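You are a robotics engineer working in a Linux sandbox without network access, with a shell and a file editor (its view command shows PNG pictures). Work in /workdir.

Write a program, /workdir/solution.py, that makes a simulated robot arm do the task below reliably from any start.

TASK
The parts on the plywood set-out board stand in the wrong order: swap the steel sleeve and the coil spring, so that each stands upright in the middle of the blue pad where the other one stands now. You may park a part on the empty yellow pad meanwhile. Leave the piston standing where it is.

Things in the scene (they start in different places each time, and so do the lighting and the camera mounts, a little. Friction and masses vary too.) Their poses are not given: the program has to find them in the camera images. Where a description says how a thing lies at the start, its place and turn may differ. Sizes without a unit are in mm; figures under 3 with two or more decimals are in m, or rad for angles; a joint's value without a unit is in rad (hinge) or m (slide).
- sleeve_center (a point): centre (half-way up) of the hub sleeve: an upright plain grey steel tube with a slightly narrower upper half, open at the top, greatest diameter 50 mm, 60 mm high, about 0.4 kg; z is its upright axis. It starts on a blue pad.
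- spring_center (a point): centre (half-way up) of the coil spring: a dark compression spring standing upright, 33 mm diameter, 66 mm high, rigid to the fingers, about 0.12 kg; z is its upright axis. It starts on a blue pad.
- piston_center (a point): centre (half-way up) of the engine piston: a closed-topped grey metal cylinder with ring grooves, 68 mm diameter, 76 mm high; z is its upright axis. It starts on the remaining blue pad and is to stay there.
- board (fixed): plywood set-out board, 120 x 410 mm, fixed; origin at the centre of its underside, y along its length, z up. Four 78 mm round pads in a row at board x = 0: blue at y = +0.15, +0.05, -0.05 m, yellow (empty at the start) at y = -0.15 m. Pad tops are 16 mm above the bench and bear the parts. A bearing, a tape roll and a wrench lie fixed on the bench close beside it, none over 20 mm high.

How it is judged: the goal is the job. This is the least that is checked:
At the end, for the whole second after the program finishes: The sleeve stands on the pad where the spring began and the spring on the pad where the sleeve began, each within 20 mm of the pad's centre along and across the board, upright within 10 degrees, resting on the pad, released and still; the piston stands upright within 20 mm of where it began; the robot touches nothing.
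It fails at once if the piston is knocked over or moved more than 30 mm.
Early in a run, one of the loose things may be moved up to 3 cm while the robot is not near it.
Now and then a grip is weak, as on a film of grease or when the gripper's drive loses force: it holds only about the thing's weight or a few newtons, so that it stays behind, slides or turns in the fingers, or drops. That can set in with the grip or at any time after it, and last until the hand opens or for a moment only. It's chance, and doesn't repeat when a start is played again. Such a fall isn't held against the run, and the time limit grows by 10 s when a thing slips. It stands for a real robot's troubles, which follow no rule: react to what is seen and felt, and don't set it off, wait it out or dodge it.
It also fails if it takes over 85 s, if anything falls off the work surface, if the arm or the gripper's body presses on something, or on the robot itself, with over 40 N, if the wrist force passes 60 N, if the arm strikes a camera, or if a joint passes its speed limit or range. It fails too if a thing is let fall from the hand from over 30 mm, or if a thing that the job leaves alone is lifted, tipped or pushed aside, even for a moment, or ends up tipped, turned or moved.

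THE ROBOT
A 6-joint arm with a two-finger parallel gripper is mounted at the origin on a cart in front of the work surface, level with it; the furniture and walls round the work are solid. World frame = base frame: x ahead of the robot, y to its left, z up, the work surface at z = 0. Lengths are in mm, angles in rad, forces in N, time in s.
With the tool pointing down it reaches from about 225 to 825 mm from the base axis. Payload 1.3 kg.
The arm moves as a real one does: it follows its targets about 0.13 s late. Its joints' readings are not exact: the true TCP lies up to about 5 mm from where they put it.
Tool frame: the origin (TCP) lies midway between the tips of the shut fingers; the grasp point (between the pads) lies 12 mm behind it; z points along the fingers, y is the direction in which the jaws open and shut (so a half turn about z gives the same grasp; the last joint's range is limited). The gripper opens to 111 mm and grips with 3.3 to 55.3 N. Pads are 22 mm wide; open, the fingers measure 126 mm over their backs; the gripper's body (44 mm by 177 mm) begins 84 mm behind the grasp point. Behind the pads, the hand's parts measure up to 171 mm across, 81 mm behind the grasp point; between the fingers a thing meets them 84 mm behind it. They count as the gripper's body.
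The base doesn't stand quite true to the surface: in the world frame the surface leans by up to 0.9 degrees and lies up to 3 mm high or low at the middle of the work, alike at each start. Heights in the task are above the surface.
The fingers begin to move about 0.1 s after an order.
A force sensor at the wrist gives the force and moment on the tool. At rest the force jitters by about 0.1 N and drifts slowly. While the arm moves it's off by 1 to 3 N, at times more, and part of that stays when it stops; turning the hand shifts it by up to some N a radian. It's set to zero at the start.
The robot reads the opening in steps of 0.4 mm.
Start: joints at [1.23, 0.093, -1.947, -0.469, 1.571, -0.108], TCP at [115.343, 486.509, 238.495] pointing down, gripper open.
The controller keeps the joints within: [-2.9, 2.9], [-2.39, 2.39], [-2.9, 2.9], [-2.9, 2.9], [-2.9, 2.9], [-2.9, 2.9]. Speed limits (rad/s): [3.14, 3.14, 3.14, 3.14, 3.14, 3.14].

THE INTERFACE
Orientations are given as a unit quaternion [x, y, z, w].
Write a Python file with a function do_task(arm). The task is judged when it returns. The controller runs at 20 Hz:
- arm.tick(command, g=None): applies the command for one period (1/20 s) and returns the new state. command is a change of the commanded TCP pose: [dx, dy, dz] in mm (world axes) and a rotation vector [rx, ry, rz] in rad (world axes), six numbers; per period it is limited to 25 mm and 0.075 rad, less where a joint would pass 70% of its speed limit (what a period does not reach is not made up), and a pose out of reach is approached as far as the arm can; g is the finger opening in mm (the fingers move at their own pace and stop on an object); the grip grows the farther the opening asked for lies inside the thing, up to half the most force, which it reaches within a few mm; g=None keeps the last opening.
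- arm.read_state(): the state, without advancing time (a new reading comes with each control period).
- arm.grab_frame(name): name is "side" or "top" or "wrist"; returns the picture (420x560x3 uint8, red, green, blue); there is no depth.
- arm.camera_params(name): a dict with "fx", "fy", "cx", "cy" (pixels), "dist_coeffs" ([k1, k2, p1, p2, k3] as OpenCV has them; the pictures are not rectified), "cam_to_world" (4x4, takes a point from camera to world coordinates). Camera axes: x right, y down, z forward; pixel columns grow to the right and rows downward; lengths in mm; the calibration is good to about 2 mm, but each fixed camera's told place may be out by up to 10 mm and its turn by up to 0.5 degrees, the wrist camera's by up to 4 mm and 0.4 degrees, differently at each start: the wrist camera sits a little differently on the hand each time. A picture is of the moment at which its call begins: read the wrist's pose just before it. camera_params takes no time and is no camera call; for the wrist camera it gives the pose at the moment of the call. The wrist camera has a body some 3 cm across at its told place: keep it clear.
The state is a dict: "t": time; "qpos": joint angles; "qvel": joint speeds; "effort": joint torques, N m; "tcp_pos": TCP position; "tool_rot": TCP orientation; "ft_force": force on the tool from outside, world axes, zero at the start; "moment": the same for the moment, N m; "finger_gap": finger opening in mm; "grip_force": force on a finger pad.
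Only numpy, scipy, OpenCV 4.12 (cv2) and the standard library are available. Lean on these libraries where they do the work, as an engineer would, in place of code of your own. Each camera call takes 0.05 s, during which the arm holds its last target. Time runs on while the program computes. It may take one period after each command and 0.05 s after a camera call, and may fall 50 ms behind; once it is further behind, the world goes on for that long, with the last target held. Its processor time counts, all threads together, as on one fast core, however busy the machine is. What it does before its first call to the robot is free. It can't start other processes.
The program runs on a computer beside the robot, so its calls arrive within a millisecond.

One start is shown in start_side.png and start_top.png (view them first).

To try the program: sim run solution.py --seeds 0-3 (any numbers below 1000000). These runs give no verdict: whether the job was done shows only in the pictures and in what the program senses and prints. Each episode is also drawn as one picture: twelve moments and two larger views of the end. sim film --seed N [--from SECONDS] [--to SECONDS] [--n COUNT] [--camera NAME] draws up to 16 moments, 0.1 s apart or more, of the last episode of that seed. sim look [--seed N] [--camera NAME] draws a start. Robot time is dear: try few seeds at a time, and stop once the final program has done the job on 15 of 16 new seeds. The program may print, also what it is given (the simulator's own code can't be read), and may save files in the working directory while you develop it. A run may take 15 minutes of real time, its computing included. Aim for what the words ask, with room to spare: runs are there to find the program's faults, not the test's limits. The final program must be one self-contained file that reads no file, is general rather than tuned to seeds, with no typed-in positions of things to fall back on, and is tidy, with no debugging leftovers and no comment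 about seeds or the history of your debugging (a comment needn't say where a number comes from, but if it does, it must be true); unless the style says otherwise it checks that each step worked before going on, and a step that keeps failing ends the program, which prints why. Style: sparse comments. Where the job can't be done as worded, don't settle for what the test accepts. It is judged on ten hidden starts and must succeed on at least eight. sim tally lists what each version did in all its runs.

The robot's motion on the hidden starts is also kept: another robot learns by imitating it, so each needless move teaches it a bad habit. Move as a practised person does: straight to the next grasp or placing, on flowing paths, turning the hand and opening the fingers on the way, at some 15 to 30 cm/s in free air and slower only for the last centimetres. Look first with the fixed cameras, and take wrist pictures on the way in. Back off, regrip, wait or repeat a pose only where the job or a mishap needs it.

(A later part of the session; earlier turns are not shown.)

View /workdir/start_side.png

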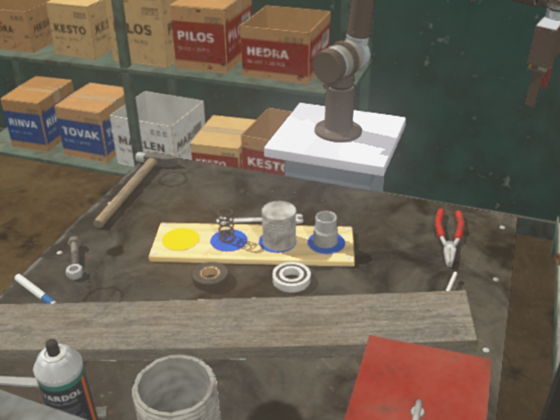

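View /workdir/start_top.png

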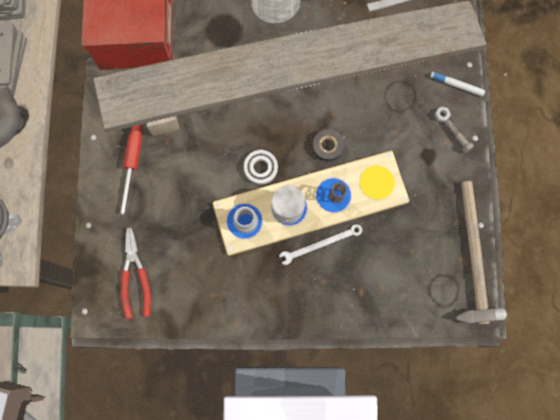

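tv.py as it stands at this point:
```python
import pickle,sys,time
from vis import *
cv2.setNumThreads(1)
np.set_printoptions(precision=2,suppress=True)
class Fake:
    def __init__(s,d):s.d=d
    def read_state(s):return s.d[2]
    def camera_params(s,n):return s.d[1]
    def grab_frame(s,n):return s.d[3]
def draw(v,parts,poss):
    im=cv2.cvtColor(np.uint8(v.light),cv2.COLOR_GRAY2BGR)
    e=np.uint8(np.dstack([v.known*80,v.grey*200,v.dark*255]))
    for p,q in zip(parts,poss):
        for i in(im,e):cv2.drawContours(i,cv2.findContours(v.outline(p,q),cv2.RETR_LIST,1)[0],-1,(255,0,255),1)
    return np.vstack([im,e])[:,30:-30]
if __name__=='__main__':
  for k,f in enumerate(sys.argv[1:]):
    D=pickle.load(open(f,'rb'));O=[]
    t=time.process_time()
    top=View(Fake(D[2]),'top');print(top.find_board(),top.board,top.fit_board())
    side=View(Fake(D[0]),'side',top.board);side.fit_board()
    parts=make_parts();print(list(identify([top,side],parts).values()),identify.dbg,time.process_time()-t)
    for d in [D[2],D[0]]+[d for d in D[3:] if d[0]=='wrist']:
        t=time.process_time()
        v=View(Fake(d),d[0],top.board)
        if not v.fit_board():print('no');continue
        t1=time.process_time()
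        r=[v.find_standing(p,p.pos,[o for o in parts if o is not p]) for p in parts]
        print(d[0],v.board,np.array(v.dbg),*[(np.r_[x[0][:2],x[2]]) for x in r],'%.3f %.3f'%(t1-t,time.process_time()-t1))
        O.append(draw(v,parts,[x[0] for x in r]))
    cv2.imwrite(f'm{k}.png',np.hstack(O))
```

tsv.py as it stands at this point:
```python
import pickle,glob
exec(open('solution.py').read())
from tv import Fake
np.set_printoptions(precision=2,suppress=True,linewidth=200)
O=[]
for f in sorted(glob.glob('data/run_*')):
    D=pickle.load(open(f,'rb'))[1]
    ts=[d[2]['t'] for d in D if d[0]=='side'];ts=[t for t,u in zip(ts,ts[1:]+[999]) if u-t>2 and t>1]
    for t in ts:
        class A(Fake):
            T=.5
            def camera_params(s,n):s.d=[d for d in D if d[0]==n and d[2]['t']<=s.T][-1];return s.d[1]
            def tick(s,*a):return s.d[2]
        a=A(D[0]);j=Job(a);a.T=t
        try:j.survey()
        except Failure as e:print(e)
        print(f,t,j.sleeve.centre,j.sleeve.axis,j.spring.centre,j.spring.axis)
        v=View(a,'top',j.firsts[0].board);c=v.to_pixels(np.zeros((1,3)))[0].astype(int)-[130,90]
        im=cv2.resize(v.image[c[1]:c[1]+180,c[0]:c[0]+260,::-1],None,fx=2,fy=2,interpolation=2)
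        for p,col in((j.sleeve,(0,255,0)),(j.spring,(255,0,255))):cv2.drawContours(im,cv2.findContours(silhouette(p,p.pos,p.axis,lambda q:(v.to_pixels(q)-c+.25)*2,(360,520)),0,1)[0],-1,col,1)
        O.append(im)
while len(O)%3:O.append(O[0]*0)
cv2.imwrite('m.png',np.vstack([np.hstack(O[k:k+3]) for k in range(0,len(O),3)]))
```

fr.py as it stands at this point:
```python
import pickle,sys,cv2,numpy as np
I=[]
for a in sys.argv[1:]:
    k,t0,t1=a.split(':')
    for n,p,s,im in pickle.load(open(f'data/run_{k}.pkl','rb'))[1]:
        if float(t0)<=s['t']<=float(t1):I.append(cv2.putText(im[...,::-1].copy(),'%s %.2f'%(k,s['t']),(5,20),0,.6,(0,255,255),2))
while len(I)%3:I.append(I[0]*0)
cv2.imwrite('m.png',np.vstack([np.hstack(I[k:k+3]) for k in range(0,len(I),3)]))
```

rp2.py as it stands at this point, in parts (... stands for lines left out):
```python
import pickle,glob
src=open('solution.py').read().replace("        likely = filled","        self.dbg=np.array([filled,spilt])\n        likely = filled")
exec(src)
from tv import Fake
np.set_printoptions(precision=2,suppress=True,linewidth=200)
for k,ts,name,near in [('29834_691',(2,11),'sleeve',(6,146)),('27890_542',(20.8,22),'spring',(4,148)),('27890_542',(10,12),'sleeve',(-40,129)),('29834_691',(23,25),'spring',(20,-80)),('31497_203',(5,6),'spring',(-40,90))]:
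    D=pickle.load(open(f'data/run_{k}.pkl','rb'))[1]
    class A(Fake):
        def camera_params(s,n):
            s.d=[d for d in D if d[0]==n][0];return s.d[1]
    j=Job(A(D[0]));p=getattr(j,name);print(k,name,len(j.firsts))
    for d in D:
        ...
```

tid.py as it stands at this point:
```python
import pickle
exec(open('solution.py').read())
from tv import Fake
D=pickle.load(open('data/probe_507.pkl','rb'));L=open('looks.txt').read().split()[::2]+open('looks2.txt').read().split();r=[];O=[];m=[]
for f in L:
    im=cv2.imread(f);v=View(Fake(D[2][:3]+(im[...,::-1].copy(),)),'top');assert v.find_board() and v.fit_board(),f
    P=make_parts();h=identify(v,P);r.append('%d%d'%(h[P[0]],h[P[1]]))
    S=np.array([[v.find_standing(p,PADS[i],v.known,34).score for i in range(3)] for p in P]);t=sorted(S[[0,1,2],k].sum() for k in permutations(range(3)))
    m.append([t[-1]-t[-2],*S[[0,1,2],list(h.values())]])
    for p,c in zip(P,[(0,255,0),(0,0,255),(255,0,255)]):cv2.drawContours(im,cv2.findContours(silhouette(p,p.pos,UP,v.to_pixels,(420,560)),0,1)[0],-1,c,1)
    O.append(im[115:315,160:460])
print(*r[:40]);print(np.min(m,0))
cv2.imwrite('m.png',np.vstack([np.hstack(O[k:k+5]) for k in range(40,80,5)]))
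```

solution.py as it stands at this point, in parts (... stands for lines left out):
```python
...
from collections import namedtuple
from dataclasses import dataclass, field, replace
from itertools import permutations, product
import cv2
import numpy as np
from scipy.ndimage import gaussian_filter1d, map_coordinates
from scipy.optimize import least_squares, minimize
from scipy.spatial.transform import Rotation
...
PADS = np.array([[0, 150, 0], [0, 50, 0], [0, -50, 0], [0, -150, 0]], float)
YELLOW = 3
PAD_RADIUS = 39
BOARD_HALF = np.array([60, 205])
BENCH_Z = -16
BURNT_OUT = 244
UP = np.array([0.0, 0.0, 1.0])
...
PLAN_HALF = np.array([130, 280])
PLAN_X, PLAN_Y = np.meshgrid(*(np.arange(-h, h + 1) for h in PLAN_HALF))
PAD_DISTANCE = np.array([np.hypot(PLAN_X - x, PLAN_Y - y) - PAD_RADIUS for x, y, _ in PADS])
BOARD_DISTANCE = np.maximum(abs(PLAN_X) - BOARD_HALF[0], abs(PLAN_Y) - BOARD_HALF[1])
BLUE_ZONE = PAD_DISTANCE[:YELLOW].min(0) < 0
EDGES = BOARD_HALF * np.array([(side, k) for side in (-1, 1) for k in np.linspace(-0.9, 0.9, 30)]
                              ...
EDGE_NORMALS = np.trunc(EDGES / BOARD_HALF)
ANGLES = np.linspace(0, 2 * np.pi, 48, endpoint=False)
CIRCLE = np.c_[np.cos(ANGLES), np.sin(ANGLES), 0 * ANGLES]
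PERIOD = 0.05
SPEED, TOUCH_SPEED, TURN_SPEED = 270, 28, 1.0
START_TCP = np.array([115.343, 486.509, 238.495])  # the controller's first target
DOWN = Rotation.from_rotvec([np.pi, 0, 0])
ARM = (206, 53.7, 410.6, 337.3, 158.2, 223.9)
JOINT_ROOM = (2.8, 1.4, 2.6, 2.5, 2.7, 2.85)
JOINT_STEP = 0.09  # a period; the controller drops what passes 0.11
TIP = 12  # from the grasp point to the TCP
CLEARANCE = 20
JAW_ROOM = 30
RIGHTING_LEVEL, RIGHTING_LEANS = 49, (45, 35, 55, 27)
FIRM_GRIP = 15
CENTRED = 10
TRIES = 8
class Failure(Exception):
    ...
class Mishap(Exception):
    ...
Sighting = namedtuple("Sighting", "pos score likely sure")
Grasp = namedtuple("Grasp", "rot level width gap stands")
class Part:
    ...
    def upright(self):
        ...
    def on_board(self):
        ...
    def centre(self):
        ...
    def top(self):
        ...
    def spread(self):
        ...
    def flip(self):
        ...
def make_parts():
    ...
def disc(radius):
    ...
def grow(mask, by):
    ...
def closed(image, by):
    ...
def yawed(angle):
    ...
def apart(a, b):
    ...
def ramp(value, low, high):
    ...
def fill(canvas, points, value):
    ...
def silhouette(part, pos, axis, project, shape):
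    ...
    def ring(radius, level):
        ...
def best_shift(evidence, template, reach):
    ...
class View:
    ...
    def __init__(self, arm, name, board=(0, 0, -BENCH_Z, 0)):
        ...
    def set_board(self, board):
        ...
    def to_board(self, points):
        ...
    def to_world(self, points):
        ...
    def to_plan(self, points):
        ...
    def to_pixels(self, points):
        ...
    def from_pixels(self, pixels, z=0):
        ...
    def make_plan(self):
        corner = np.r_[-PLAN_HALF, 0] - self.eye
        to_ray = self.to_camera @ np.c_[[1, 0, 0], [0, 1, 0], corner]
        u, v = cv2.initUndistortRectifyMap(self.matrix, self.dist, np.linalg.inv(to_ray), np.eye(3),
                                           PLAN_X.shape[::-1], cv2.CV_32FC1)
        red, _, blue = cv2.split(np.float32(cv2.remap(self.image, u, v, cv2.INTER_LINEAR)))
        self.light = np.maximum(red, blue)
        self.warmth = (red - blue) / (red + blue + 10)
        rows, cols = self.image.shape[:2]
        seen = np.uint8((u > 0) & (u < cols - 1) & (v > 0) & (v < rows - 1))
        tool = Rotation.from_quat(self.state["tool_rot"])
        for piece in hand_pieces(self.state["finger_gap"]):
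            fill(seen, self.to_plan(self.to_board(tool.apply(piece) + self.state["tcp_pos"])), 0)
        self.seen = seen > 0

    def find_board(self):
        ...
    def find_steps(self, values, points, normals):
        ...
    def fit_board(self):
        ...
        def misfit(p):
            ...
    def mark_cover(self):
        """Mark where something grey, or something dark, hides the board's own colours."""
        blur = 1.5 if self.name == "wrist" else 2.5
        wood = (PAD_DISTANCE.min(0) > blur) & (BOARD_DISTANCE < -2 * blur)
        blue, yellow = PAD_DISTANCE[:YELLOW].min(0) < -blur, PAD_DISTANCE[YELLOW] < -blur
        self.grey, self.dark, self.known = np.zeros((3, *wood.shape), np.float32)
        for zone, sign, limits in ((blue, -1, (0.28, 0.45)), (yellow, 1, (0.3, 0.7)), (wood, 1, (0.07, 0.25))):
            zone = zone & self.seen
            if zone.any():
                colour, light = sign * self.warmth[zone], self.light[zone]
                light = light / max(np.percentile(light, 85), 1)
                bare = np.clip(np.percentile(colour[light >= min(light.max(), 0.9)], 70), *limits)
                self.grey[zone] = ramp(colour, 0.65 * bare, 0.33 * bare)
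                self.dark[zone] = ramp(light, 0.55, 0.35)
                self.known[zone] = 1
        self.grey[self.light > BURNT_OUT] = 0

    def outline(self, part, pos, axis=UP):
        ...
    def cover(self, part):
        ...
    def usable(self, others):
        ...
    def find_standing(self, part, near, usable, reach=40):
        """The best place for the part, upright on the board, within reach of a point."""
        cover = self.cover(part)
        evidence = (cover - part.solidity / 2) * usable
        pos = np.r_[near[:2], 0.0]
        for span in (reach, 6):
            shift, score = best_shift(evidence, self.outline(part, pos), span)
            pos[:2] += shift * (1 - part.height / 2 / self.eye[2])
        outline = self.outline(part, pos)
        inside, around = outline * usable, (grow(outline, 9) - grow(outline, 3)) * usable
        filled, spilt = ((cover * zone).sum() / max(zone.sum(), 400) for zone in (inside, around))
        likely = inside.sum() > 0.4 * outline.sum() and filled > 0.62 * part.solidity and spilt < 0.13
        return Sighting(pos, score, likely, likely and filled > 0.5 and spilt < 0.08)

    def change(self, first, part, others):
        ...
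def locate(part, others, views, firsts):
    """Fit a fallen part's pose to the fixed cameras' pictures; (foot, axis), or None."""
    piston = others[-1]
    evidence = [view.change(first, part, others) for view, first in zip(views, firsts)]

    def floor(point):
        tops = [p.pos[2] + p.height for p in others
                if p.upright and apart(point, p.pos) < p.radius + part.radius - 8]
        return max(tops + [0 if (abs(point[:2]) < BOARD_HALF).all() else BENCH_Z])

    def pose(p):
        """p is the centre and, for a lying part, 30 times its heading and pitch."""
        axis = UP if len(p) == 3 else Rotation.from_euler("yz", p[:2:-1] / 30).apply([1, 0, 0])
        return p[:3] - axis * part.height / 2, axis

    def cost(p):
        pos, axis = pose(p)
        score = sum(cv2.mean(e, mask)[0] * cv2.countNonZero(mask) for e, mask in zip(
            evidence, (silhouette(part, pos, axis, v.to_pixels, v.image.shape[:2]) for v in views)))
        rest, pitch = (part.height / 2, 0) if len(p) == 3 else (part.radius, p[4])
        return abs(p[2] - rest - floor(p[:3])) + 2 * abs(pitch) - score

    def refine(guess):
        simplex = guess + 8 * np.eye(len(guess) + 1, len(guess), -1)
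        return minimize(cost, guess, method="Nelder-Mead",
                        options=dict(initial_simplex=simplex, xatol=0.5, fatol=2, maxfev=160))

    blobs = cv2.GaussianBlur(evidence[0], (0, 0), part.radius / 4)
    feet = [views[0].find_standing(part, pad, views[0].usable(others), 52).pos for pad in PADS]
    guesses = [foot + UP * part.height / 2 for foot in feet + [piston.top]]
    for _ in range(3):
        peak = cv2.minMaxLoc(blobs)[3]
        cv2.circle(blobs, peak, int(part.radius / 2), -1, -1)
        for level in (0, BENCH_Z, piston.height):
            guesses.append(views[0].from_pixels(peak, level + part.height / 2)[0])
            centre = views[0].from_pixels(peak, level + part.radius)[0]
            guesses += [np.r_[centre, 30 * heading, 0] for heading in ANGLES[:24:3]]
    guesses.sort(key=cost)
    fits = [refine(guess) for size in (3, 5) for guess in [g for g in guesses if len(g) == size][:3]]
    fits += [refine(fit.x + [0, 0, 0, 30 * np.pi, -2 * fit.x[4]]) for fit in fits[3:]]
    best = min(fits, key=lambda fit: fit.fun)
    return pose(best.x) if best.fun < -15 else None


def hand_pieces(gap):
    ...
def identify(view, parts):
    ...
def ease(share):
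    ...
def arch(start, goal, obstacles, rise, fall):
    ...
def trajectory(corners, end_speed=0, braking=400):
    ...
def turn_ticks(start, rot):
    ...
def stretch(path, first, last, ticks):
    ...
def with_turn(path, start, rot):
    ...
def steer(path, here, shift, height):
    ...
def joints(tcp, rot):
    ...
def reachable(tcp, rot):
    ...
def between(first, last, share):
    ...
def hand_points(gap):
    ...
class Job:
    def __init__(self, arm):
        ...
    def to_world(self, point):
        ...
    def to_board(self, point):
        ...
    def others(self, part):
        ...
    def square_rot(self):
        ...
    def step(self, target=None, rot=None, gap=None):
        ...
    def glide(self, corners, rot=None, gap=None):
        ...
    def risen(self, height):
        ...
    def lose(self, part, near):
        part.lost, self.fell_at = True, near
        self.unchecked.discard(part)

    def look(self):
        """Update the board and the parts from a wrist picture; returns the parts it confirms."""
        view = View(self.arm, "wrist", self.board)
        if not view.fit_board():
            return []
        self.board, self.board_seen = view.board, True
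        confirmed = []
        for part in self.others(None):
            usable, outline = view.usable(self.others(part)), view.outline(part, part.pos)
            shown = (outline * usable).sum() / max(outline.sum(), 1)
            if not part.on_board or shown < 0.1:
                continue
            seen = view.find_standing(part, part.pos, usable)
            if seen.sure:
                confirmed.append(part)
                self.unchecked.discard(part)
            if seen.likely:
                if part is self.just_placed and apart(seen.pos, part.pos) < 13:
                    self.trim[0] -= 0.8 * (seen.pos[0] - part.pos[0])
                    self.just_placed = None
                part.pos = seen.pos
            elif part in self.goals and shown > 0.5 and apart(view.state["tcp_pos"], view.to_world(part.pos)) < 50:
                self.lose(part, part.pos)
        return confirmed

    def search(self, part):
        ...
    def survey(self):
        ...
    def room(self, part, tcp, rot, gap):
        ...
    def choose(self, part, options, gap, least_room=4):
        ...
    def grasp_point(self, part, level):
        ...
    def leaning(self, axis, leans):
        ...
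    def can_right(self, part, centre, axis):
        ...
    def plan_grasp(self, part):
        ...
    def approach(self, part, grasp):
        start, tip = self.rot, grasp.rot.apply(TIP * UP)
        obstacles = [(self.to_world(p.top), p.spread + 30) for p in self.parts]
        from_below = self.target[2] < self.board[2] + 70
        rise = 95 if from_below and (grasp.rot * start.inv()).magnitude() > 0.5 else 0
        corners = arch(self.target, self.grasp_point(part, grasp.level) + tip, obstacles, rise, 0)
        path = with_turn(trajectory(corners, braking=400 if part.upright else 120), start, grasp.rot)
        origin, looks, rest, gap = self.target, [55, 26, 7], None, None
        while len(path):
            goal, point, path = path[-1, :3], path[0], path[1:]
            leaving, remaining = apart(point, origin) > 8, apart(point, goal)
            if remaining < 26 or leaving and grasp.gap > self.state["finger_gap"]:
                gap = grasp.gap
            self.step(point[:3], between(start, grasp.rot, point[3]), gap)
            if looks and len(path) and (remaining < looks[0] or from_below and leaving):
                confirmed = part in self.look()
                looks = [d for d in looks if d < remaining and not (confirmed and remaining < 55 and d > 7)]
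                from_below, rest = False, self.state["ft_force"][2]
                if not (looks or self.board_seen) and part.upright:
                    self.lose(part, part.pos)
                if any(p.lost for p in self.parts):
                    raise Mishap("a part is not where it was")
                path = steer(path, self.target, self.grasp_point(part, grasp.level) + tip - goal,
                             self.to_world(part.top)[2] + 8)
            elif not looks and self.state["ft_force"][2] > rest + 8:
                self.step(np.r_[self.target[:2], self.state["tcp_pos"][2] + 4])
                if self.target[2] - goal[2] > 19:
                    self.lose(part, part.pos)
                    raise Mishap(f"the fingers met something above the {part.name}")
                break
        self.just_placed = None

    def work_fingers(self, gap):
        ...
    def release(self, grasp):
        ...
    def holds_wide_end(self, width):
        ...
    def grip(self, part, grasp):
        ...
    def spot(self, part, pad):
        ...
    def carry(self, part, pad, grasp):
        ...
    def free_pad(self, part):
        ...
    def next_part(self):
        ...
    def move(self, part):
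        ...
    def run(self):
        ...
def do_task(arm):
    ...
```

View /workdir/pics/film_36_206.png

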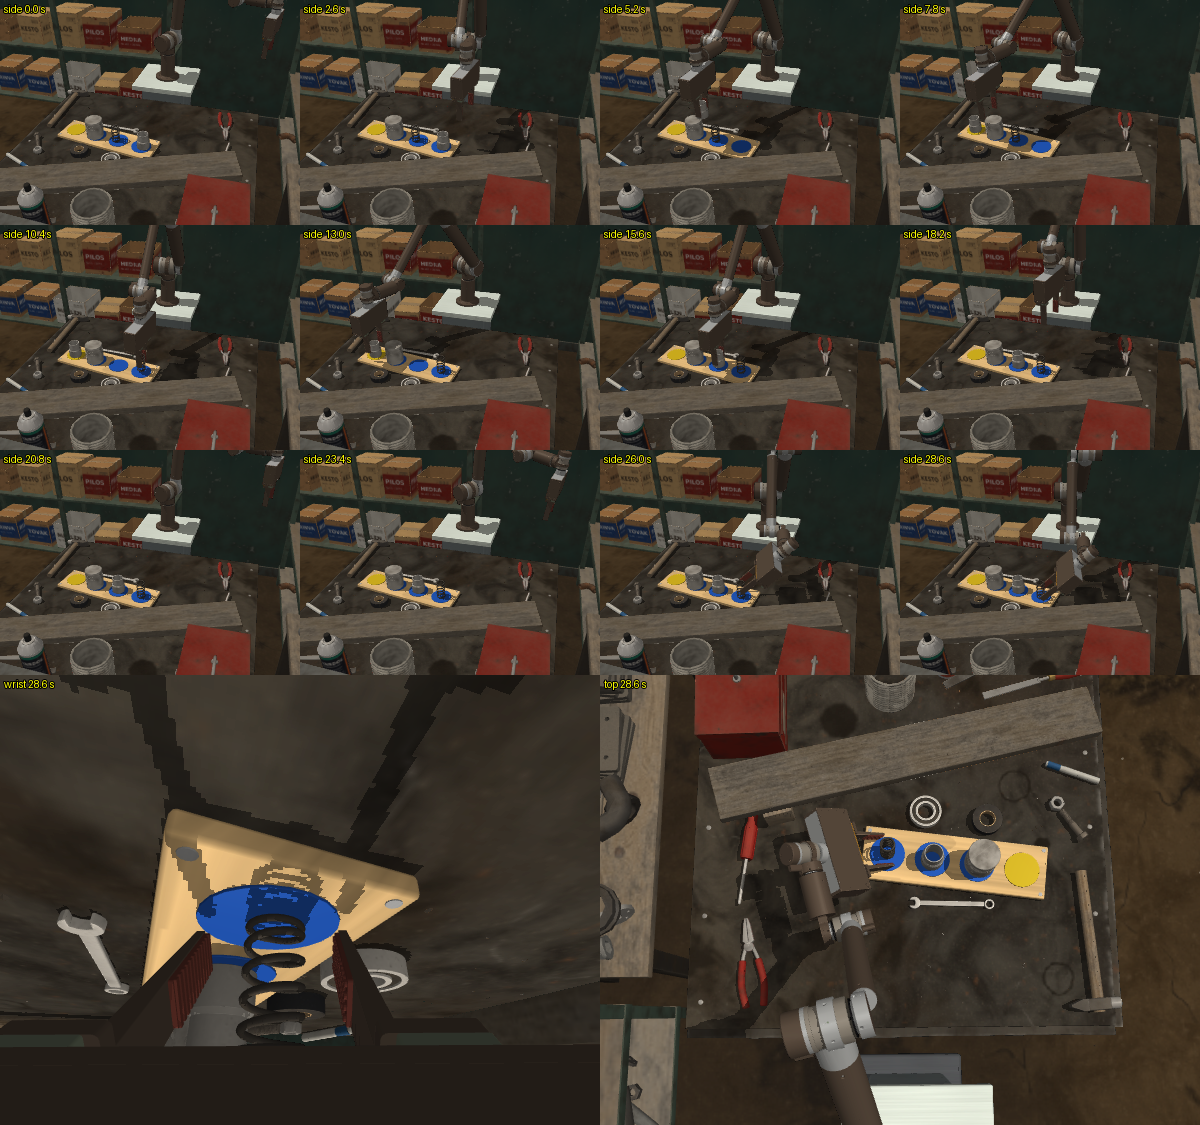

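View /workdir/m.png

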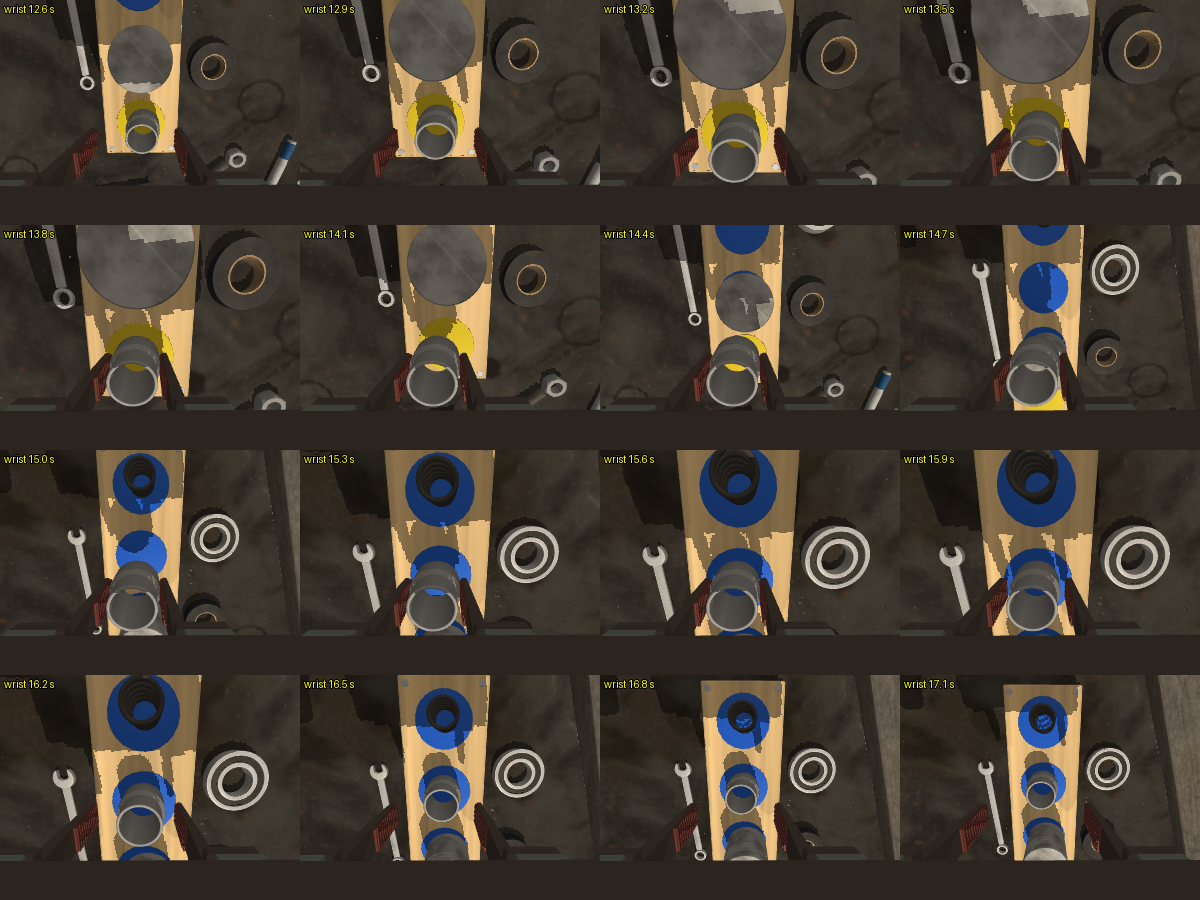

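```bash
cd /workdir; (cat solution.py trace.py; cat <<'E'
_sv=Job.survey
def _s(s):
    _sv(s); raise Failure('harness stop')
Job.survey=_s
E
cat harness.py) > dev.py; sim run dev.py --seeds 206 | tee o.txt; k=$(grep -oE "log \S+" o.txt | cut -c5-); python3 fr.py $k:8:8.4 $k:10:12 $k:16:20.7
```

View /workdir/m.png

```text
seed 206: ran (23.77 s, 1.22 s of it while the program computed)
  peaks (forces smoothed over 0.04 s; joint_speed as a share of its limit): {'wrist_N': 6.82, 'joint_speed': 0.22}
  printed:
      look 2.65 
      look 2.85 
      look 3.05 
      grip 3.95 ('sleeve', 48.9, 27.7)
      carry 6.85 [   1.49 -149.25   14.03]
      look 7.35 sleeve[   4.3 -150.9] piston[  3.9 -53.9]
      look 7.95 spring[ 3.9 40.3]
      look 8.25 spring[ 3.9 41.2] piston[  3.9 -53.9]
      grip 9.15 ('spring', 32.7, 27.7)
      carry 10.85 [  2.78 151.    31.53]
      look 11.30 spring[  1.7 150. ]
      look 12.30 sleeve[   3.4 -150. ]
      look 12.60 sleeve[   3.4 -150.9] piston[  3.9 -56.5]
      grip 13.55 ('sleeve', 48.6, 27.7)
      carry 15.85 [ 1.87 51.   22.26]
      look 16.70 spring[  1.7 150. ]
      search 21.15 (array([-0.69, 50.07, 30.  ]), array([0., 0., 1.]))
    Stopped: harness stop.
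    log 29953_449
seed 206 drawn, picture: /workdir/pics/film_37_206.png
1 run
```

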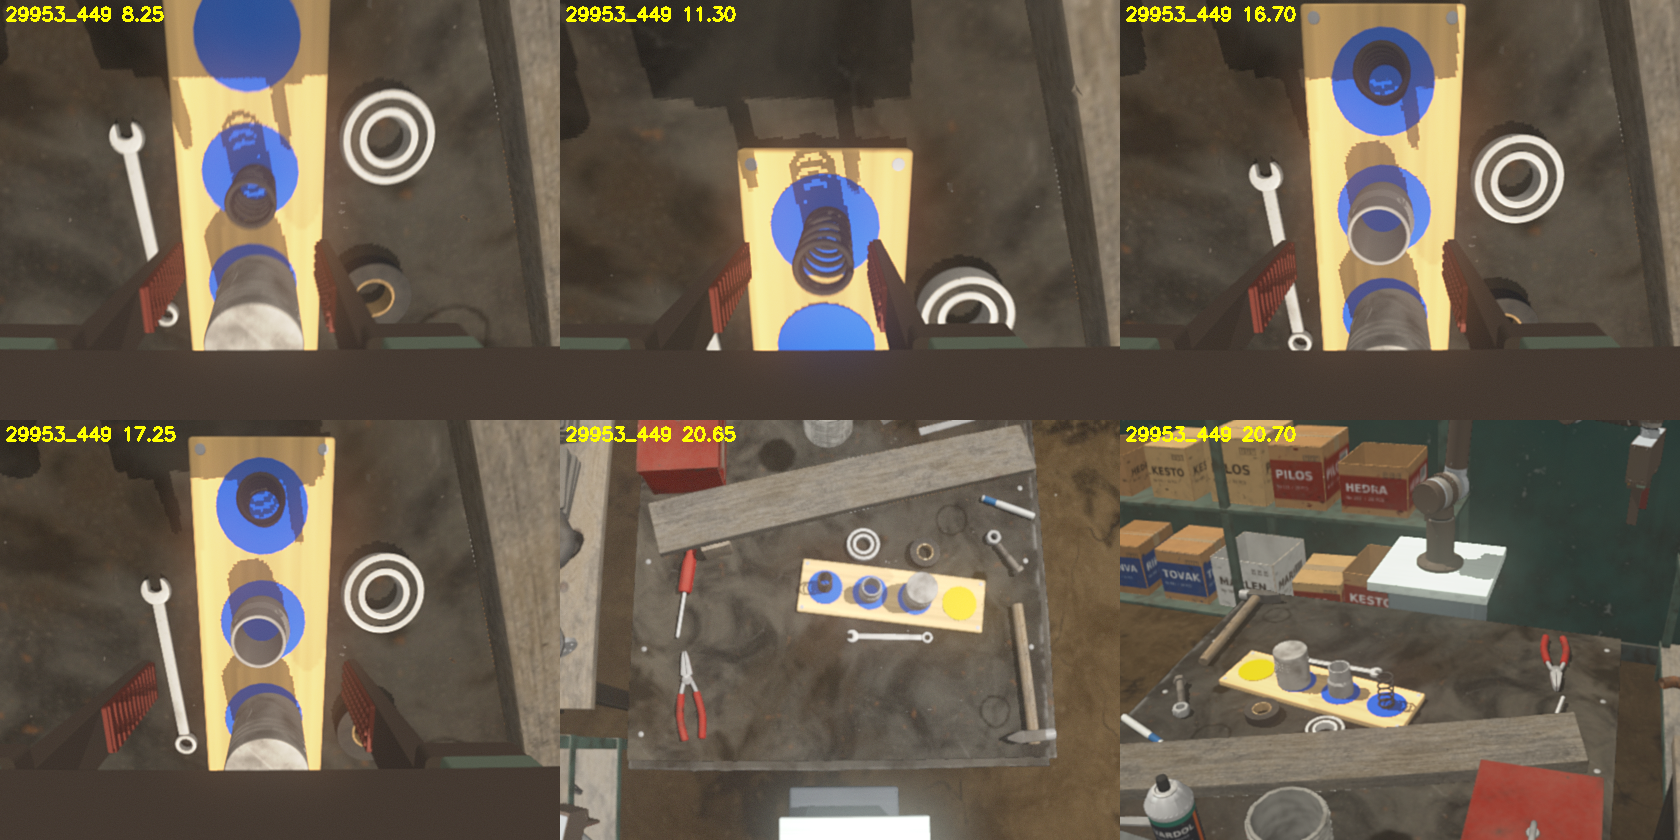

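```bash
cd /workdir; cp solution.py old.py; python3 - <<'E'
s=open('solution.py').read()
def rep(a,b):
    global s
    assert s.count(a)==1,(a,s.count(a))
    s=s.replace(a,b)
rep("red, _, blue =","red, green, blue =")
rep("        rows, cols = self.image.shape[:2]\n        seen","        self.yellowness = (green - blue) / (green + blue + 10)\n        rows, cols = self.image.shape[:2]\n        seen")
rep("for zone, sign, limits in ((blue, -1, (0.28, 0.45)), (yellow, 1, (0.3, 0.7)), (wood, 1, (0.07, 0.25))):",
"for zone, tint, limits in ((blue, -self.warmth, (0.28, 0.45)), (yellow, self.yellowness, (0.3, 0.7)),\n                                   (wood, self.yellowness, (0.06, 0.22))):")
rep("sign * self.warmth[zone]","tint[zone]")
rep('''    piston = others[-1]
    evidence''','''    piston = others[-1]
    standing = [views[0].find_standing(part, pad, views[0].usable(others), 52) for pad in PADS]
    clearest = max(standing, key=lambda seen: seen.score)
    if part.dark and clearest.sure:  # only a standing spring shows a solid ring from above
        return clearest.pos, UP
    evidence''')
rep('''    feet = [views[0].find_standing(part, pad, views[0].usable(others), 52).pos for pad in PADS]
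''','')
rep("for foot in feet + [piston.top]","for foot in [seen.pos for seen in standing] + [piston.top]")
open('solution.py','w').write(s)
E
cat > ev.py <<'E'
import pickle,glob,sys
exec(open(sys.argv[1]).read().replace("        likely = inside","        self.dbg=(filled,spilt,inside.sum()/max(outline.sum(),1))\n        likely = inside"))
from tv import Fake
np.set_printoptions(precision=2,suppress=True,linewidth=200)
R={'sleeve':[],'spring':[]}
for k in '29953_449 28063_326 28988_294 31926_290 28449_286 30187_379 31497_346 29371_315 31249_288 29911_283 31390_282 31233_314 29225_361'.split():
    T,D=pickle.load(open(f'data/run_{k}.pkl','rb'))
    class A(Fake):
        def camera_params(s,n):s.d=[d for d in D if d[0]==n][0];return s.d[1]
    j=Job(A(D[0]));ev=[a[2] for a,b in zip(T,T[1:]) if a[2]['grip_force']>15 and b[2]['grip_force']<15]
    for d in D:
        if d[0]!='wrist':continue
        while ev and ev[0]['t']<d[2]['t']:
            e=ev.pop(0);(j.sleeve if e['finger_gap']>37 else j.spring).pos=j.to_board(e['tcp_pos'])*[1,1,0]
        v=View(Fake(d),'wrist',j.board)
        if not v.fit_board():print('no',k,d[2]['t']);continue
        j.board=v.board
        for p in j.goals:
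            u=v.usable(j.others(p));o=v.outline(p,p.pos)
            if (o*u).sum()>.5*o.sum() and not(k=='29225_361' and p.dark):
                s=v.find_standing(p,p.pos,u);R[p.name].append(v.dbg)
                if s.likely:p.pos=s.pos
                if not s.sure:print(k,round(d[2]['t'],2),p.name,np.array(v.dbg))
for n,r in R.items():print(n,len(r),np.percentile(r,[0,5,50,95,100],axis=0).T[:2])
E
python3 ev.py old.py; echo NEW; python3 ev.py solution.py; python3 tid.py; python3 tsv.py
```

View /workdir/m.png

```text
no 29953_449 2.65
29953_449 2.85 sleeve [0.98 0.1  0.87]
29953_449 3.05 sleeve [0.99 0.1  0.95]
29953_449 16.7 sleeve [0.97 0.13 0.94]
29953_449 17.25 sleeve [0.98 0.16 0.94]
28063_326 11.9 spring [0.41 0.   0.72]
no 30187_379 2.1
29371_315 2.3 spring [0.49 0.04 0.76]
29371_315 11.4 spring [0.41 0.06 0.54]
29371_315 11.7 spring [0.42 0.   0.94]
31390_282 2.45 spring [0.96 0.27 0.8 ]
31390_282 14.05 spring [0.98 0.28 0.94]
sleeve 93 [[0.82 0.9  0.96 0.98 0.99]
 [0.   0.   0.   0.05 0.16]]
spring 70 [[0.41 0.51 0.84 0.94 0.98]
 [0.   0.   0.   0.06 0.28]]
NEW
no 29953_449 2.65
29953_449 2.85 sleeve [0.99 0.1  0.87]
29953_449 3.05 sleeve [0.99 0.1  0.95]
29953_449 16.7 sleeve [0.99 0.13 0.94]
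29953_449 17.25 sleeve [0.99 0.15 0.93]
28063_326 11.9 spring [0.42 0.   0.72]
no 30187_379 2.1
29371_315 2.3 spring [0.49 0.04 0.76]
29371_315 11.4 spring [0.41 0.07 0.56]
29371_315 11.7 spring [0.43 0.   0.94]
31390_282 2.45 spring [0.96 0.27 0.8 ]
31390_282 14.05 spring [0.98 0.28 0.94]
sleeve 93 [[0.86 0.93 0.97 0.99 0.99]
 [0.   0.   0.   0.05 0.15]]
spring 70 [[0.41 0.52 0.84 0.94 0.98]
 [0.   0.   0.   0.06 0.28]]
12 20 02 01 12 10 02 20 20 02 12 21 10 20 01 12 20 02 21 20 01 21 12 21 10 01 20 10 02 12 10 20 01 01 21 02 01 02 01 10
[ 686.97  371.71  142.13 1789.64]
data/run_27541_294.pkl 9.8083 [-9.33 17.96 24.66] [-0.36 -0.93 -0.07] [55.15 88.51 13.41] [ 0.58  0.81 -0.06]
data/run_27541_768.pkl 8.6 [-80.82   3.75  12.78] [0.08 1.   0.  ] [ -3.85 115.68  15.8 ] [0.18 0.98 0.01]
data/run_27541_881.pkl 8.4 [-72.37 -35.92  10.97] [ 0.94  0.33 -0.01] [-18.25 118.31  14.28] [0.05 1.   0.  ]
data/run_27890_542.pkl 8.1 [-50.78 128.46  24.88] [-0.7   0.71  0.  ] [-6.83 40.25 33.  ] [0. 0. 1.]
data/run_28093_393.pkl 6.7 [-13.18 -47.97  30.  ] [0. 0. 1.] [-101.23   33.69    1.66] [-0.94 -0.31 -0.12]
data/run_28093_393.pkl 19.175 [-12.42  87.33  25.9 ] [-0.31 -0.95  0.08] [-101.82   34.1     0.22] [-0.95 -0.31  0.  ]
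data/run_28093_629.pkl 12.35 [-13.19 -47.9   30.  ] [0. 0. 1.] [ -22.16 -137.11   15.91] [ 0.12 -0.99  0.01]
data/run_28449_1146.pkl 10.85 [88.44 35.97  8.88] [-0.44  0.9   0.02] [-109.23  -86.46    0.91] [-0.93  0.37 -0.  ]
data/run_28449_1146.pkl 26.7167 [86.61 42.31 11.3 ] [-0.52  0.85  0.1 ] [-109.41  -86.4     0.64] [-0.92  0.39  0.01]
data/run_29834_691.pkl 6.45 [  7.02 148.26  30.  ] [0. 0. 1.] [  0.98 -47.07  33.  ] [0. 0. 1.]
data/run_29834_691.pkl 20.7833 [   0.73 -157.18   30.  ] [0. 0. 1.] [ 20.44 -80.53  15.86] [ 0.17 -0.99  0.02]
data/run_29953_449.pkl 21.2 [-1.18 50.2  30.  ] [0. 0. 1.] [  2.93 150.    33.  ] [0. 0. 1.]
data/run_30161_665.pkl 13.65 [   5.84 -149.06   30.  ] [0. 0. 1.] [ 98.93 -25.15   0.41] [0.88 0.45 0.12]
data/run_31309_1015.pkl 7.85 [  9.4  -56.15  30.  ] [0. 0. 1.] [48.02 76.06 16.65] [-0.48  0.88  0.02]
data/run_31309_1015.pkl 25.25 [ 10.39 -55.36  30.  ] [0. 0. 1.] [   1.93 -156.38   16.61] [-0.88 -0.48 -0.  ]
data/run_31309_1194.pkl 7.9 [  9.4  -56.15  30.  ] [0. 0. 1.] [72.56 74.24  5.28] [-0.41  0.91  0.06]
data/run_31309_1194.pkl 18.2667 [  9.4  -56.15  30.  ] [0. 0. 1.] [74.9  70.78  4.14] [-0.41  0.91  0.1 ]
data/run_31309_1194.pkl 28.6917 [  9.4  -56.15  30.  ] [0. 0. 1.] [75.71 69.31  3.89] [-0.42  0.9   0.08]
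data/run_31309_1194.pkl 39.1167 [ 10.38 -56.15  30.  ] [0. 0. 1.] [76.69 67.94  3.75] [-0.45  0.89  0.1 ]
data/run_31309_184.pkl 7.85 [  9.4  -56.15  30.  ] [0. 0. 1.] [48.02 76.06 16.65] [-0.48  0.88  0.02]
data/run_31309_476.pkl 7.8 [ 10.38 -56.15  30.  ] [0. 0. 1.] [ 16.15 122.78  33.  ] [0. 0. 1.]
data/run_31497_203.pkl 9.65 [-10.97 -57.35  30.  ] [0. 0. 1.] [-59.78  99.12  15.53] [-0.99  0.16 -0.  ]
```

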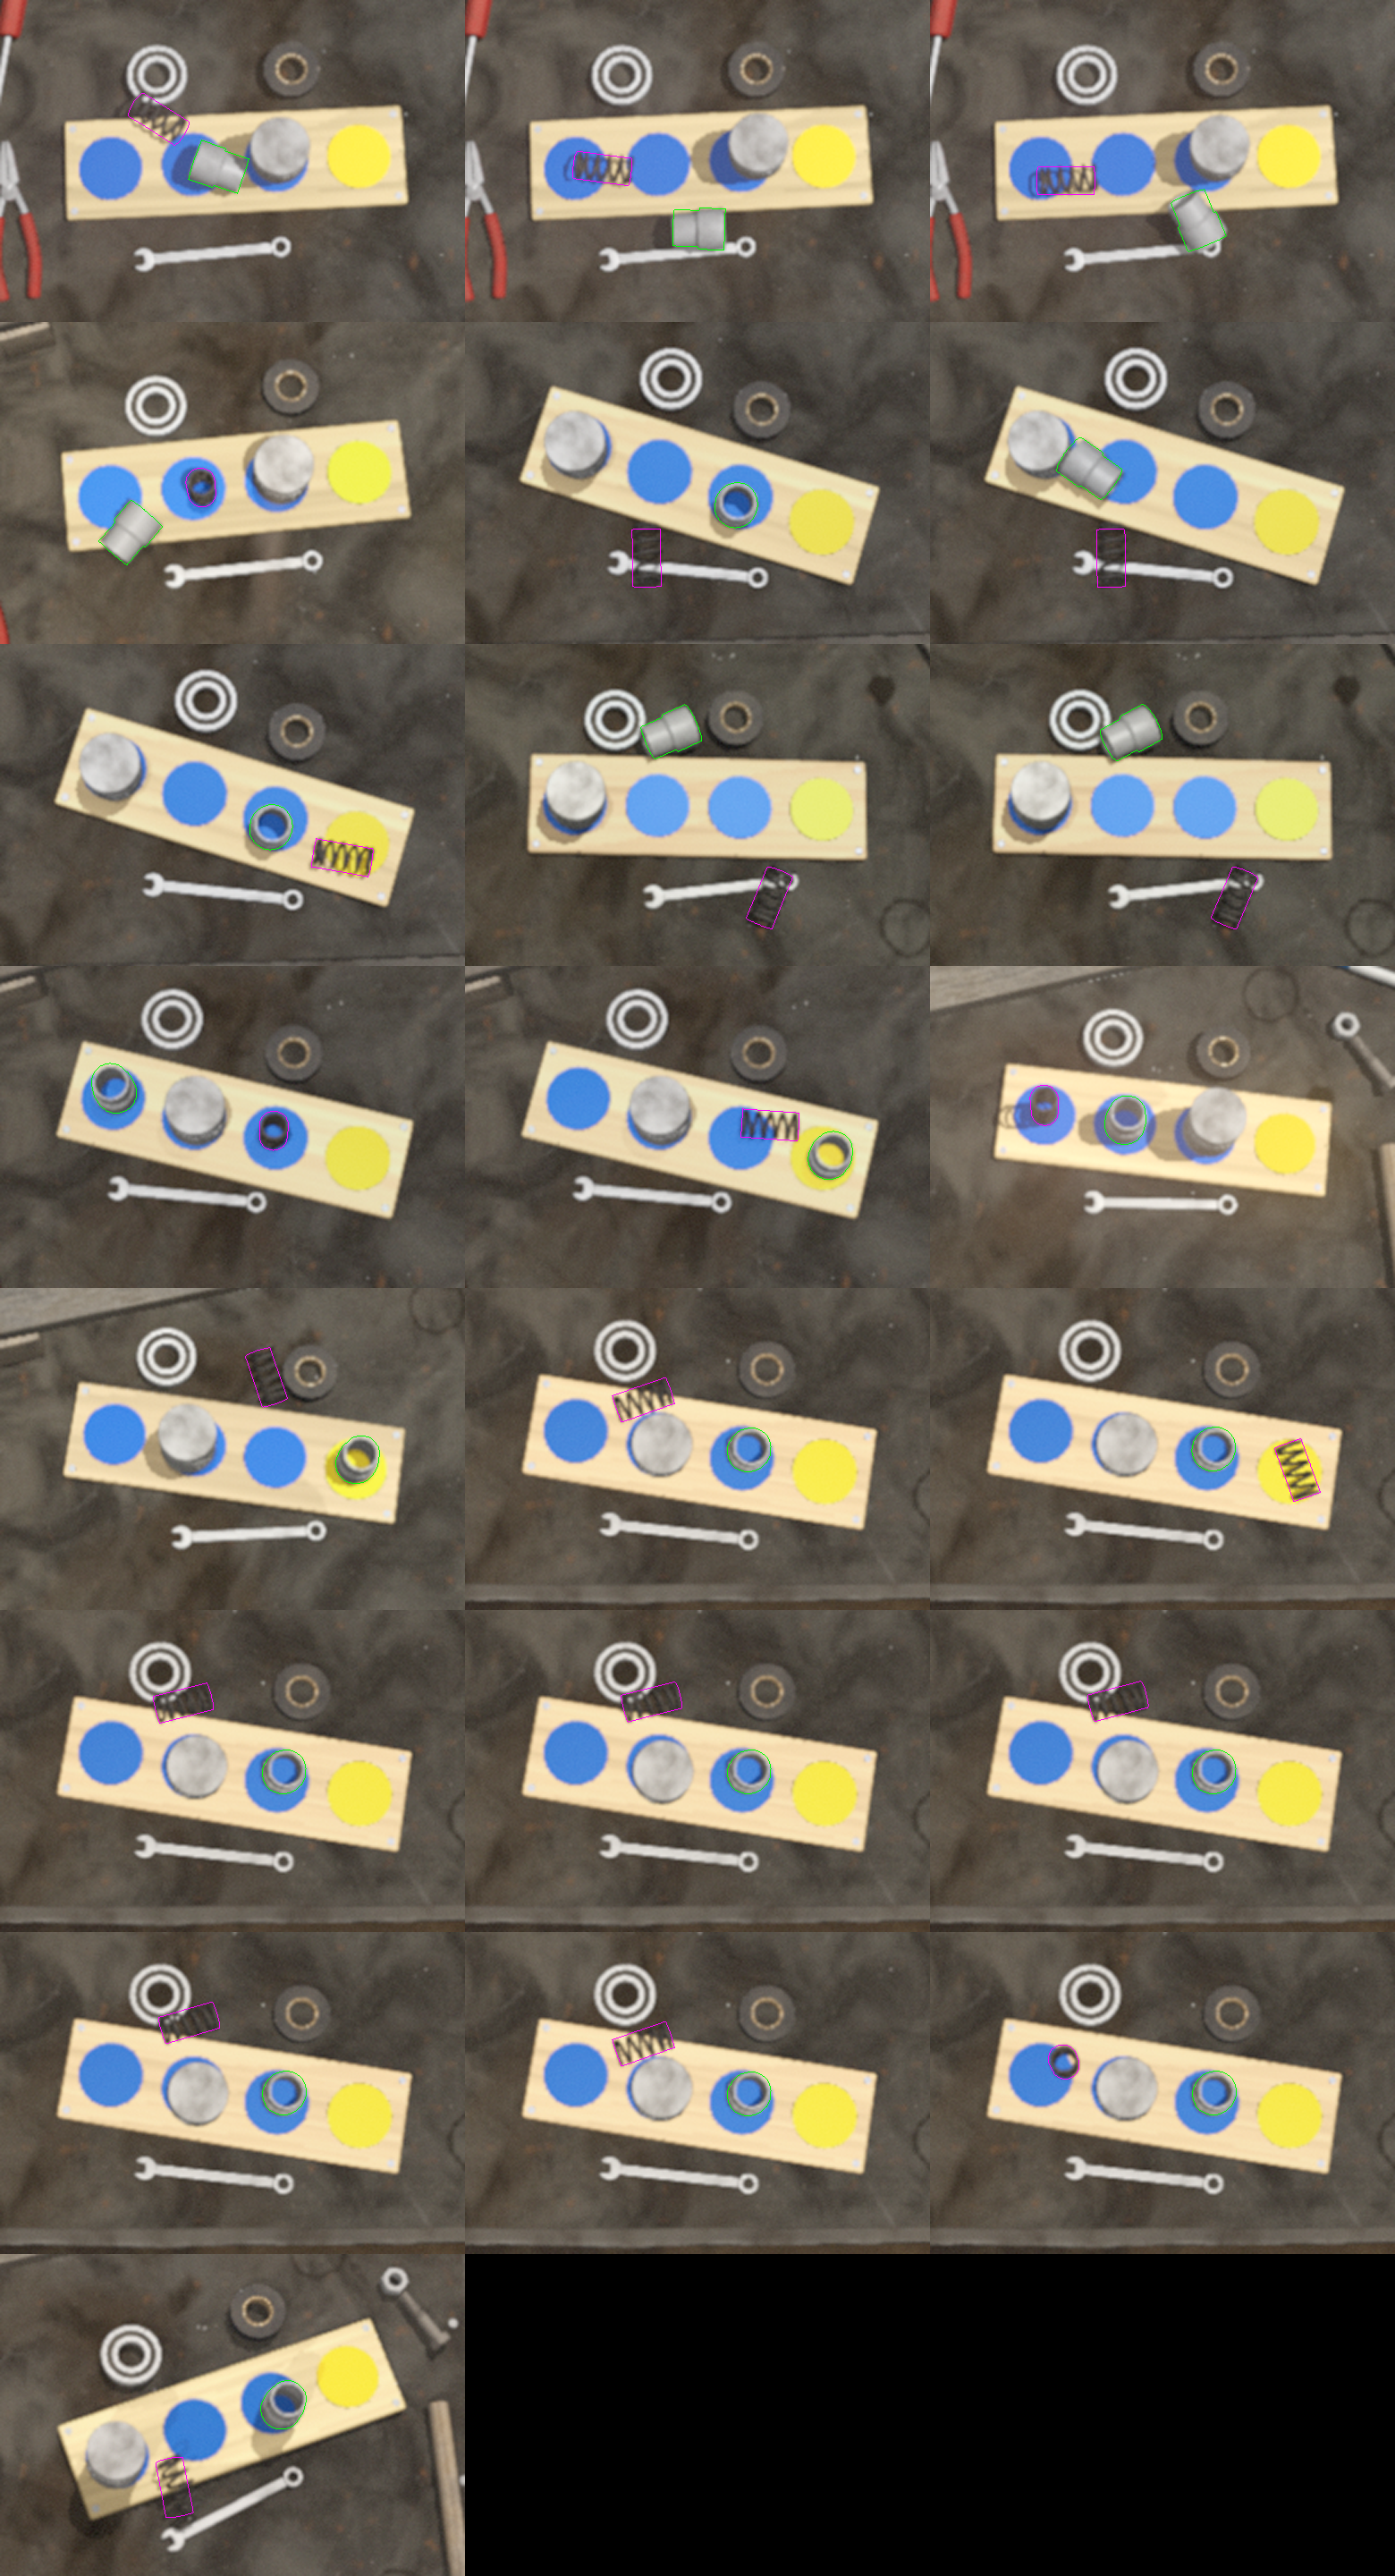

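```bash
cd /workdir; python3 - <<'E'
s=open('solution.py').read()
def rep(a,b):
    global s
    assert s.count(a)==1,(a,s.count(a))
    s=s.replace(a,b)
rep("self.grey, self.dark, self.known = np.zeros((3,","self.grey, self.colourless, self.dark, self.known = np.zeros((4,")
rep("                self.dark[zone] = ramp(light, 0.55, 0.35)\n","""                self.colourless[zone] = ramp(colour, 0.35 * bare, 0.15 * bare)
                self.dark[zone] = ramp(light, 0.55, 0.35) * ramp(colour, 1.1 * bare, 0.8 * bare)
""")
rep("self.grey[self.light > BURNT_OUT] = 0","self.grey[self.light > BURNT_OUT] = self.colourless[self.light > BURNT_OUT] = 0")
rep("        filled, spilt = ((cover * zone).sum() / max(zone.sum(), 400) for zone in (inside, around))\n","""        filled, spilt = ((marks * zone).sum() / max(zone.sum(), 400)
                         for marks, zone in ((cover, inside), (closed(self.colourless, 3), around)))
""")
open('solution.py','w').write(s)
s=open('rp2.py').read()
s=s.replace("likely = filled","likely = inside");s=s[:s.index("D=pickle.load(open('data/probe")]
s=s.replace("('29834_691',(2,11),'sleeve',(6,146)),","('28093_629',(8,18),'spring',(-22,-137)),('31309_1015',(16,31),'spring',(2,-156)),('27541_294',(12,14),'sleeve',(-8,18)),('28093_393',(15,17),'sleeve',(-13,87)),('27541_881',(23.5,30),'sleeve',(0,50)),")
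open('rp2.py','w').write(s)
E
python3 ev.py solution.py; python3 tid.py; python3 rp2.py; python3 tsv.py | cut -c10-
```

```text
no 29953_449 2.65
28063_326 11.9 spring [0.41 0.   0.72]
no 30187_379 2.1
29371_315 2.3 spring [0.49 0.01 0.76]
29371_315 11.4 spring [0.41 0.02 0.56]
29371_315 11.7 spring [0.43 0.   0.94]
sleeve 93 [[0.86 0.93 0.97 0.99 0.99]
 [0.   0.   0.   0.01 0.04]]
spring 70 [[0.41 0.51 0.83 0.94 0.96]
 [0.   0.   0.   0.   0.02]]
12 20 02 01 12 10 02 20 20 02 12 21 10 20 01 12 20 02 21 20 01 21 12 21 10 01 20 10 02 12 10 20 01 01 21 02 01 02 01 10
[ 686.97  371.71  142.13 1789.64]
28093_629 spring 2
   [ -14.02 -142.32    0.  ] True True [0.54 0.05]
   [ -28.96 -129.17    0.  ] True True [0.53 0.03]
   [ -20.27 -130.08    0.  ] True True [0.51 0.01]
   [ -20.29 -143.85    0.  ] False False [0.48 0.28]
31309_1015 spring 2
   [  27.01 -147.93    0.  ] True False [0.41 0.05]
   [  29.53 -147.9     0.  ] True False [0.43 0.04]
   [  20.64 -165.76    0.  ] False False [0.59 0.17]
   [  15.92 -147.3     0.  ] True False [0.33 0.01]
   [   0.27 -157.73    0.  ] False False [0.51 0.13]
   [   2. -156.    0.] False False [0.51 0.13]
27541_294 sleeve 2
   [-1.99 18.86  0.  ] False False [0.91 0.06]
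   [-4.61 21.39  0.  ] False False [0.82 0.  ]
   [-6.34 20.49  0.  ] False False [0.92 0.01]
28093_393 sleeve 2
   [-8.52 98.66  0.  ] False False [0.94 0.38]
27541_881 sleeve 2
   [ 7.54 46.65  0.  ] False False [0.95 0.31]
   [15.04 37.47  0.  ] True True [0.96 0.06]
   [13.18 50.    0.  ] False False [0.97 0.02]
   [ 7.14 41.97  0.  ] False False [0.97 0.49]
27890_542 spring 2
   [  4.86 148.86   0.  ] False False [0.77 0.  ]
   [  4.89 150.67   0.  ] True True [0.91 0.  ]
27890_542 sleeve 2
   [-52.69 129.85   0.  ] True True [0.93 0.04]
   [-56.55 134.79   0.  ] True True [0.92 0.03]
   [-61.37 140.87   0.  ] True True [0.89 0.02]
29834_691 spring 2
   [ 12.14 -66.89   0.  ] True False [0.49 0.03]
   [ 16.52 -87.84   0.  ] False False [0.56 0.14]
   [ 24.33 -65.29   0.  ] True False [0.48 0.11]
31497_203 spring 2
   [-40.    74.93   0.  ] True False [0.42 0.  ]
27541_294.pkl 9.8083 [-9.33 17.96 24.66] [-0.36 -0.93 -0.07] [55.15 88.51 13.41] [ 0.58  0.81 -0.06]
27541_768.pkl 8.6 [-80.82   3.75  12.78] [0.08 1.   0.  ] [ -3.85 115.68  15.8 ] [0.18 0.98 0.01]
27541_881.pkl 8.4 [-72.37 -35.92  10.97] [ 0.94  0.33 -0.01] [-18.25 118.31  14.28] [0.05 1.   0.  ]
27890_542.pkl 8.1 [-50.78 128.46  24.88] [-0.7   0.71  0.  ] [-6.83 40.25 33.  ] [0. 0. 1.]
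28093_393.pkl 6.7 [-13.18 -47.97  30.  ] [0. 0. 1.] [-101.14   33.68    1.69] [-0.94 -0.31 -0.12]
28093_393.pkl 19.175 [-12.42  87.33  25.9 ] [-0.31 -0.95  0.08] [-101.59   34.17    0.09] [-0.95 -0.32  0.01]
28093_629.pkl 12.35 [-13.19 -47.9   30.  ] [0. 0. 1.] [ -22.16 -137.11   15.91] [ 0.12 -0.99  0.01]
28449_1146.pkl 10.85 [88.44 35.97  8.88] [-0.44  0.9   0.02] [-109.23  -86.46    0.91] [-0.93  0.37 -0.  ]
28449_1146.pkl 26.7167 [86.61 42.31 11.3 ] [-0.52  0.85  0.1 ] [-109.41  -86.4     0.64] [-0.92  0.39  0.01]
29834_691.pkl 6.45 [  7.02 148.26  30.  ] [0. 0. 1.] [  0.98 -47.07  33.  ] [0. 0. 1.]
29834_691.pkl 20.7833 [   0.73 -157.18   30.  ] [0. 0. 1.] [ 20.44 -80.53  15.86] [ 0.17 -0.99  0.02]
29953_449.pkl 21.2 [-1.18 50.2  30.  ] [0. 0. 1.] [  2.93 150.    33.  ] [0. 0. 1.]
30161_665.pkl 13.65 [   5.84 -149.06   30.  ] [0. 0. 1.] [ 98.93 -25.15   0.41] [0.88 0.45 0.12]
31309_1015.pkl 7.85 [  9.4  -56.15  30.  ] [0. 0. 1.] [48.02 76.06 16.65] [-0.48  0.88  0.02]
31309_1015.pkl 25.25 [ 10.39 -55.36  30.  ] [0. 0. 1.] [   1.93 -156.38   16.61] [-0.88 -0.48 -0.  ]
31309_1194.pkl 7.9 [  9.4  -56.15  30.  ] [0. 0. 1.] [72.56 74.24  5.28] [-0.41  0.91  0.06]
31309_1194.pkl 18.2667 [  9.4  -56.15  30.  ] [0. 0. 1.] [74.9  70.78  4.14] [-0.41  0.91  0.1 ]
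31309_1194.pkl 28.6917 [  9.4  -56.15  30.  ] [0. 0. 1.] [75.71 69.31  3.89] [-0.42  0.9   0.08]
31309_1194.pkl 39.1167 [ 10.38 -56.15  30.  ] [0. 0. 1.] [76.69 67.94  3.75] [-0.45  0.89  0.1 ]
31309_184.pkl 7.85 [  9.4  -56.15  30.  ] [0. 0. 1.] [48.02 76.06 16.65] [-0.48  0.88  0.02]
31309_476.pkl 7.8 [ 10.38 -56.15  30.  ] [0. 0. 1.] [ 16.15 122.78  33.  ] [0. 0. 1.]
31497_203.pkl 9.65 [-10.97 -57.35  30.  ] [0. 0. 1.] [-59.78  99.12  15.53] [-0.99  0.16 -0.  ]
```

```bash
cd /workdir; python3 - <<'E'
s=open('solution.py').read()
def rep(a,b):
    global s
    assert s.count(a)==1,(a,s.count(a))
    s=s.replace(a,b)
rep("(closed(self.colourless, 3), around)","(cover if part.dark else self.colourless, around)")
rep("filled > 0.5 and spilt < 0.08","filled > 0.58 and spilt < 0.07")
rep('''                confirmed.append(part)
                self.unchecked.discard(part)
            if seen.likely:
''','''                self.unchecked.discard(part)
            if seen.likely:
                found.append(part)
''')
rep("confirmed = []","found = []");rep("return confirmed","return found");rep("parts it confirms","parts it finds")
rep("confirmed = part in","found = part in");rep("not (confirmed and","not (found and")
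open('solution.py','w').write(s)
E
python3 ev.py solution.py;  python3 rp2.py | grep -A6 spring; python3 tsv.py | grep -c "33.  \] \[0. 0. 1.\]$"
```

```text
no 29953_449 2.65
28063_326 2.2 spring [0.57 0.   0.46]
28063_326 11.9 spring [0.41 0.   0.72]
28063_326 12.2 spring [0.56 0.   0.94]
no 30187_379 2.1
31497_346 2.8 spring [0.55 0.01 0.86]
31497_346 7.45 spring [0.56 0.   0.69]
31497_346 13.65 spring [0.55 0.   0.65]
29371_315 2.3 spring [0.49 0.04 0.76]
29371_315 11.4 spring [0.41 0.07 0.56]
29371_315 11.7 spring [0.43 0.   0.94]
sleeve 93 [[0.86 0.93 0.97 0.99 0.99]
 [0.   0.   0.   0.01 0.03]]
spring 70 [[0.41 0.51 0.83 0.94 0.96]
 [0.   0.   0.   0.02 0.07]]
28093_629 spring 2
   [ -14.02 -142.32    0.  ] True False [0.54 0.07]
   [ -28.96 -129.17    0.  ] True False [0.53 0.05]
   [ -20.27 -130.08    0.  ] True False [0.51 0.01]
   [ -20.29 -143.85    0.  ] False False [0.48 0.32]
31309_1015 spring 2
   [  27.01 -147.93    0.  ] True False [0.41 0.07]
   [  29.53 -147.9     0.  ] True False [0.43 0.06]
   [  20.64 -165.76    0.  ] False False [0.59 0.2 ]
   [  15.92 -147.3     0.  ] True False [0.33 0.02]
   [   0.27 -157.73    0.  ] False False [0.51 0.16]
   [   2. -156.    0.] False False [0.51 0.15]
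--
27890_542 spring 2
   [  4.86 148.86   0.  ] False False [0.77 0.  ]
   [  4.89 150.67   0.  ] True True [0.91 0.01]
27890_542 sleeve 2
   [-52.69 129.85   0.  ] True True [0.93 0.04]
   [-56.55 134.79   0.  ] True True [0.92 0.03]
   [-61.37 140.87   0.  ] True True [0.89 0.02]
29834_691 spring 2
   [ 12.14 -66.89   0.  ] True False [0.49 0.09]
   [ 16.52 -87.84   0.  ] False False [0.56 0.2 ]
   [ 24.33 -65.29   0.  ] False False [0.48 0.17]
31497_203 spring 2
   [-40.    74.93   0.  ] True False [0.42 0.  ]
3
```

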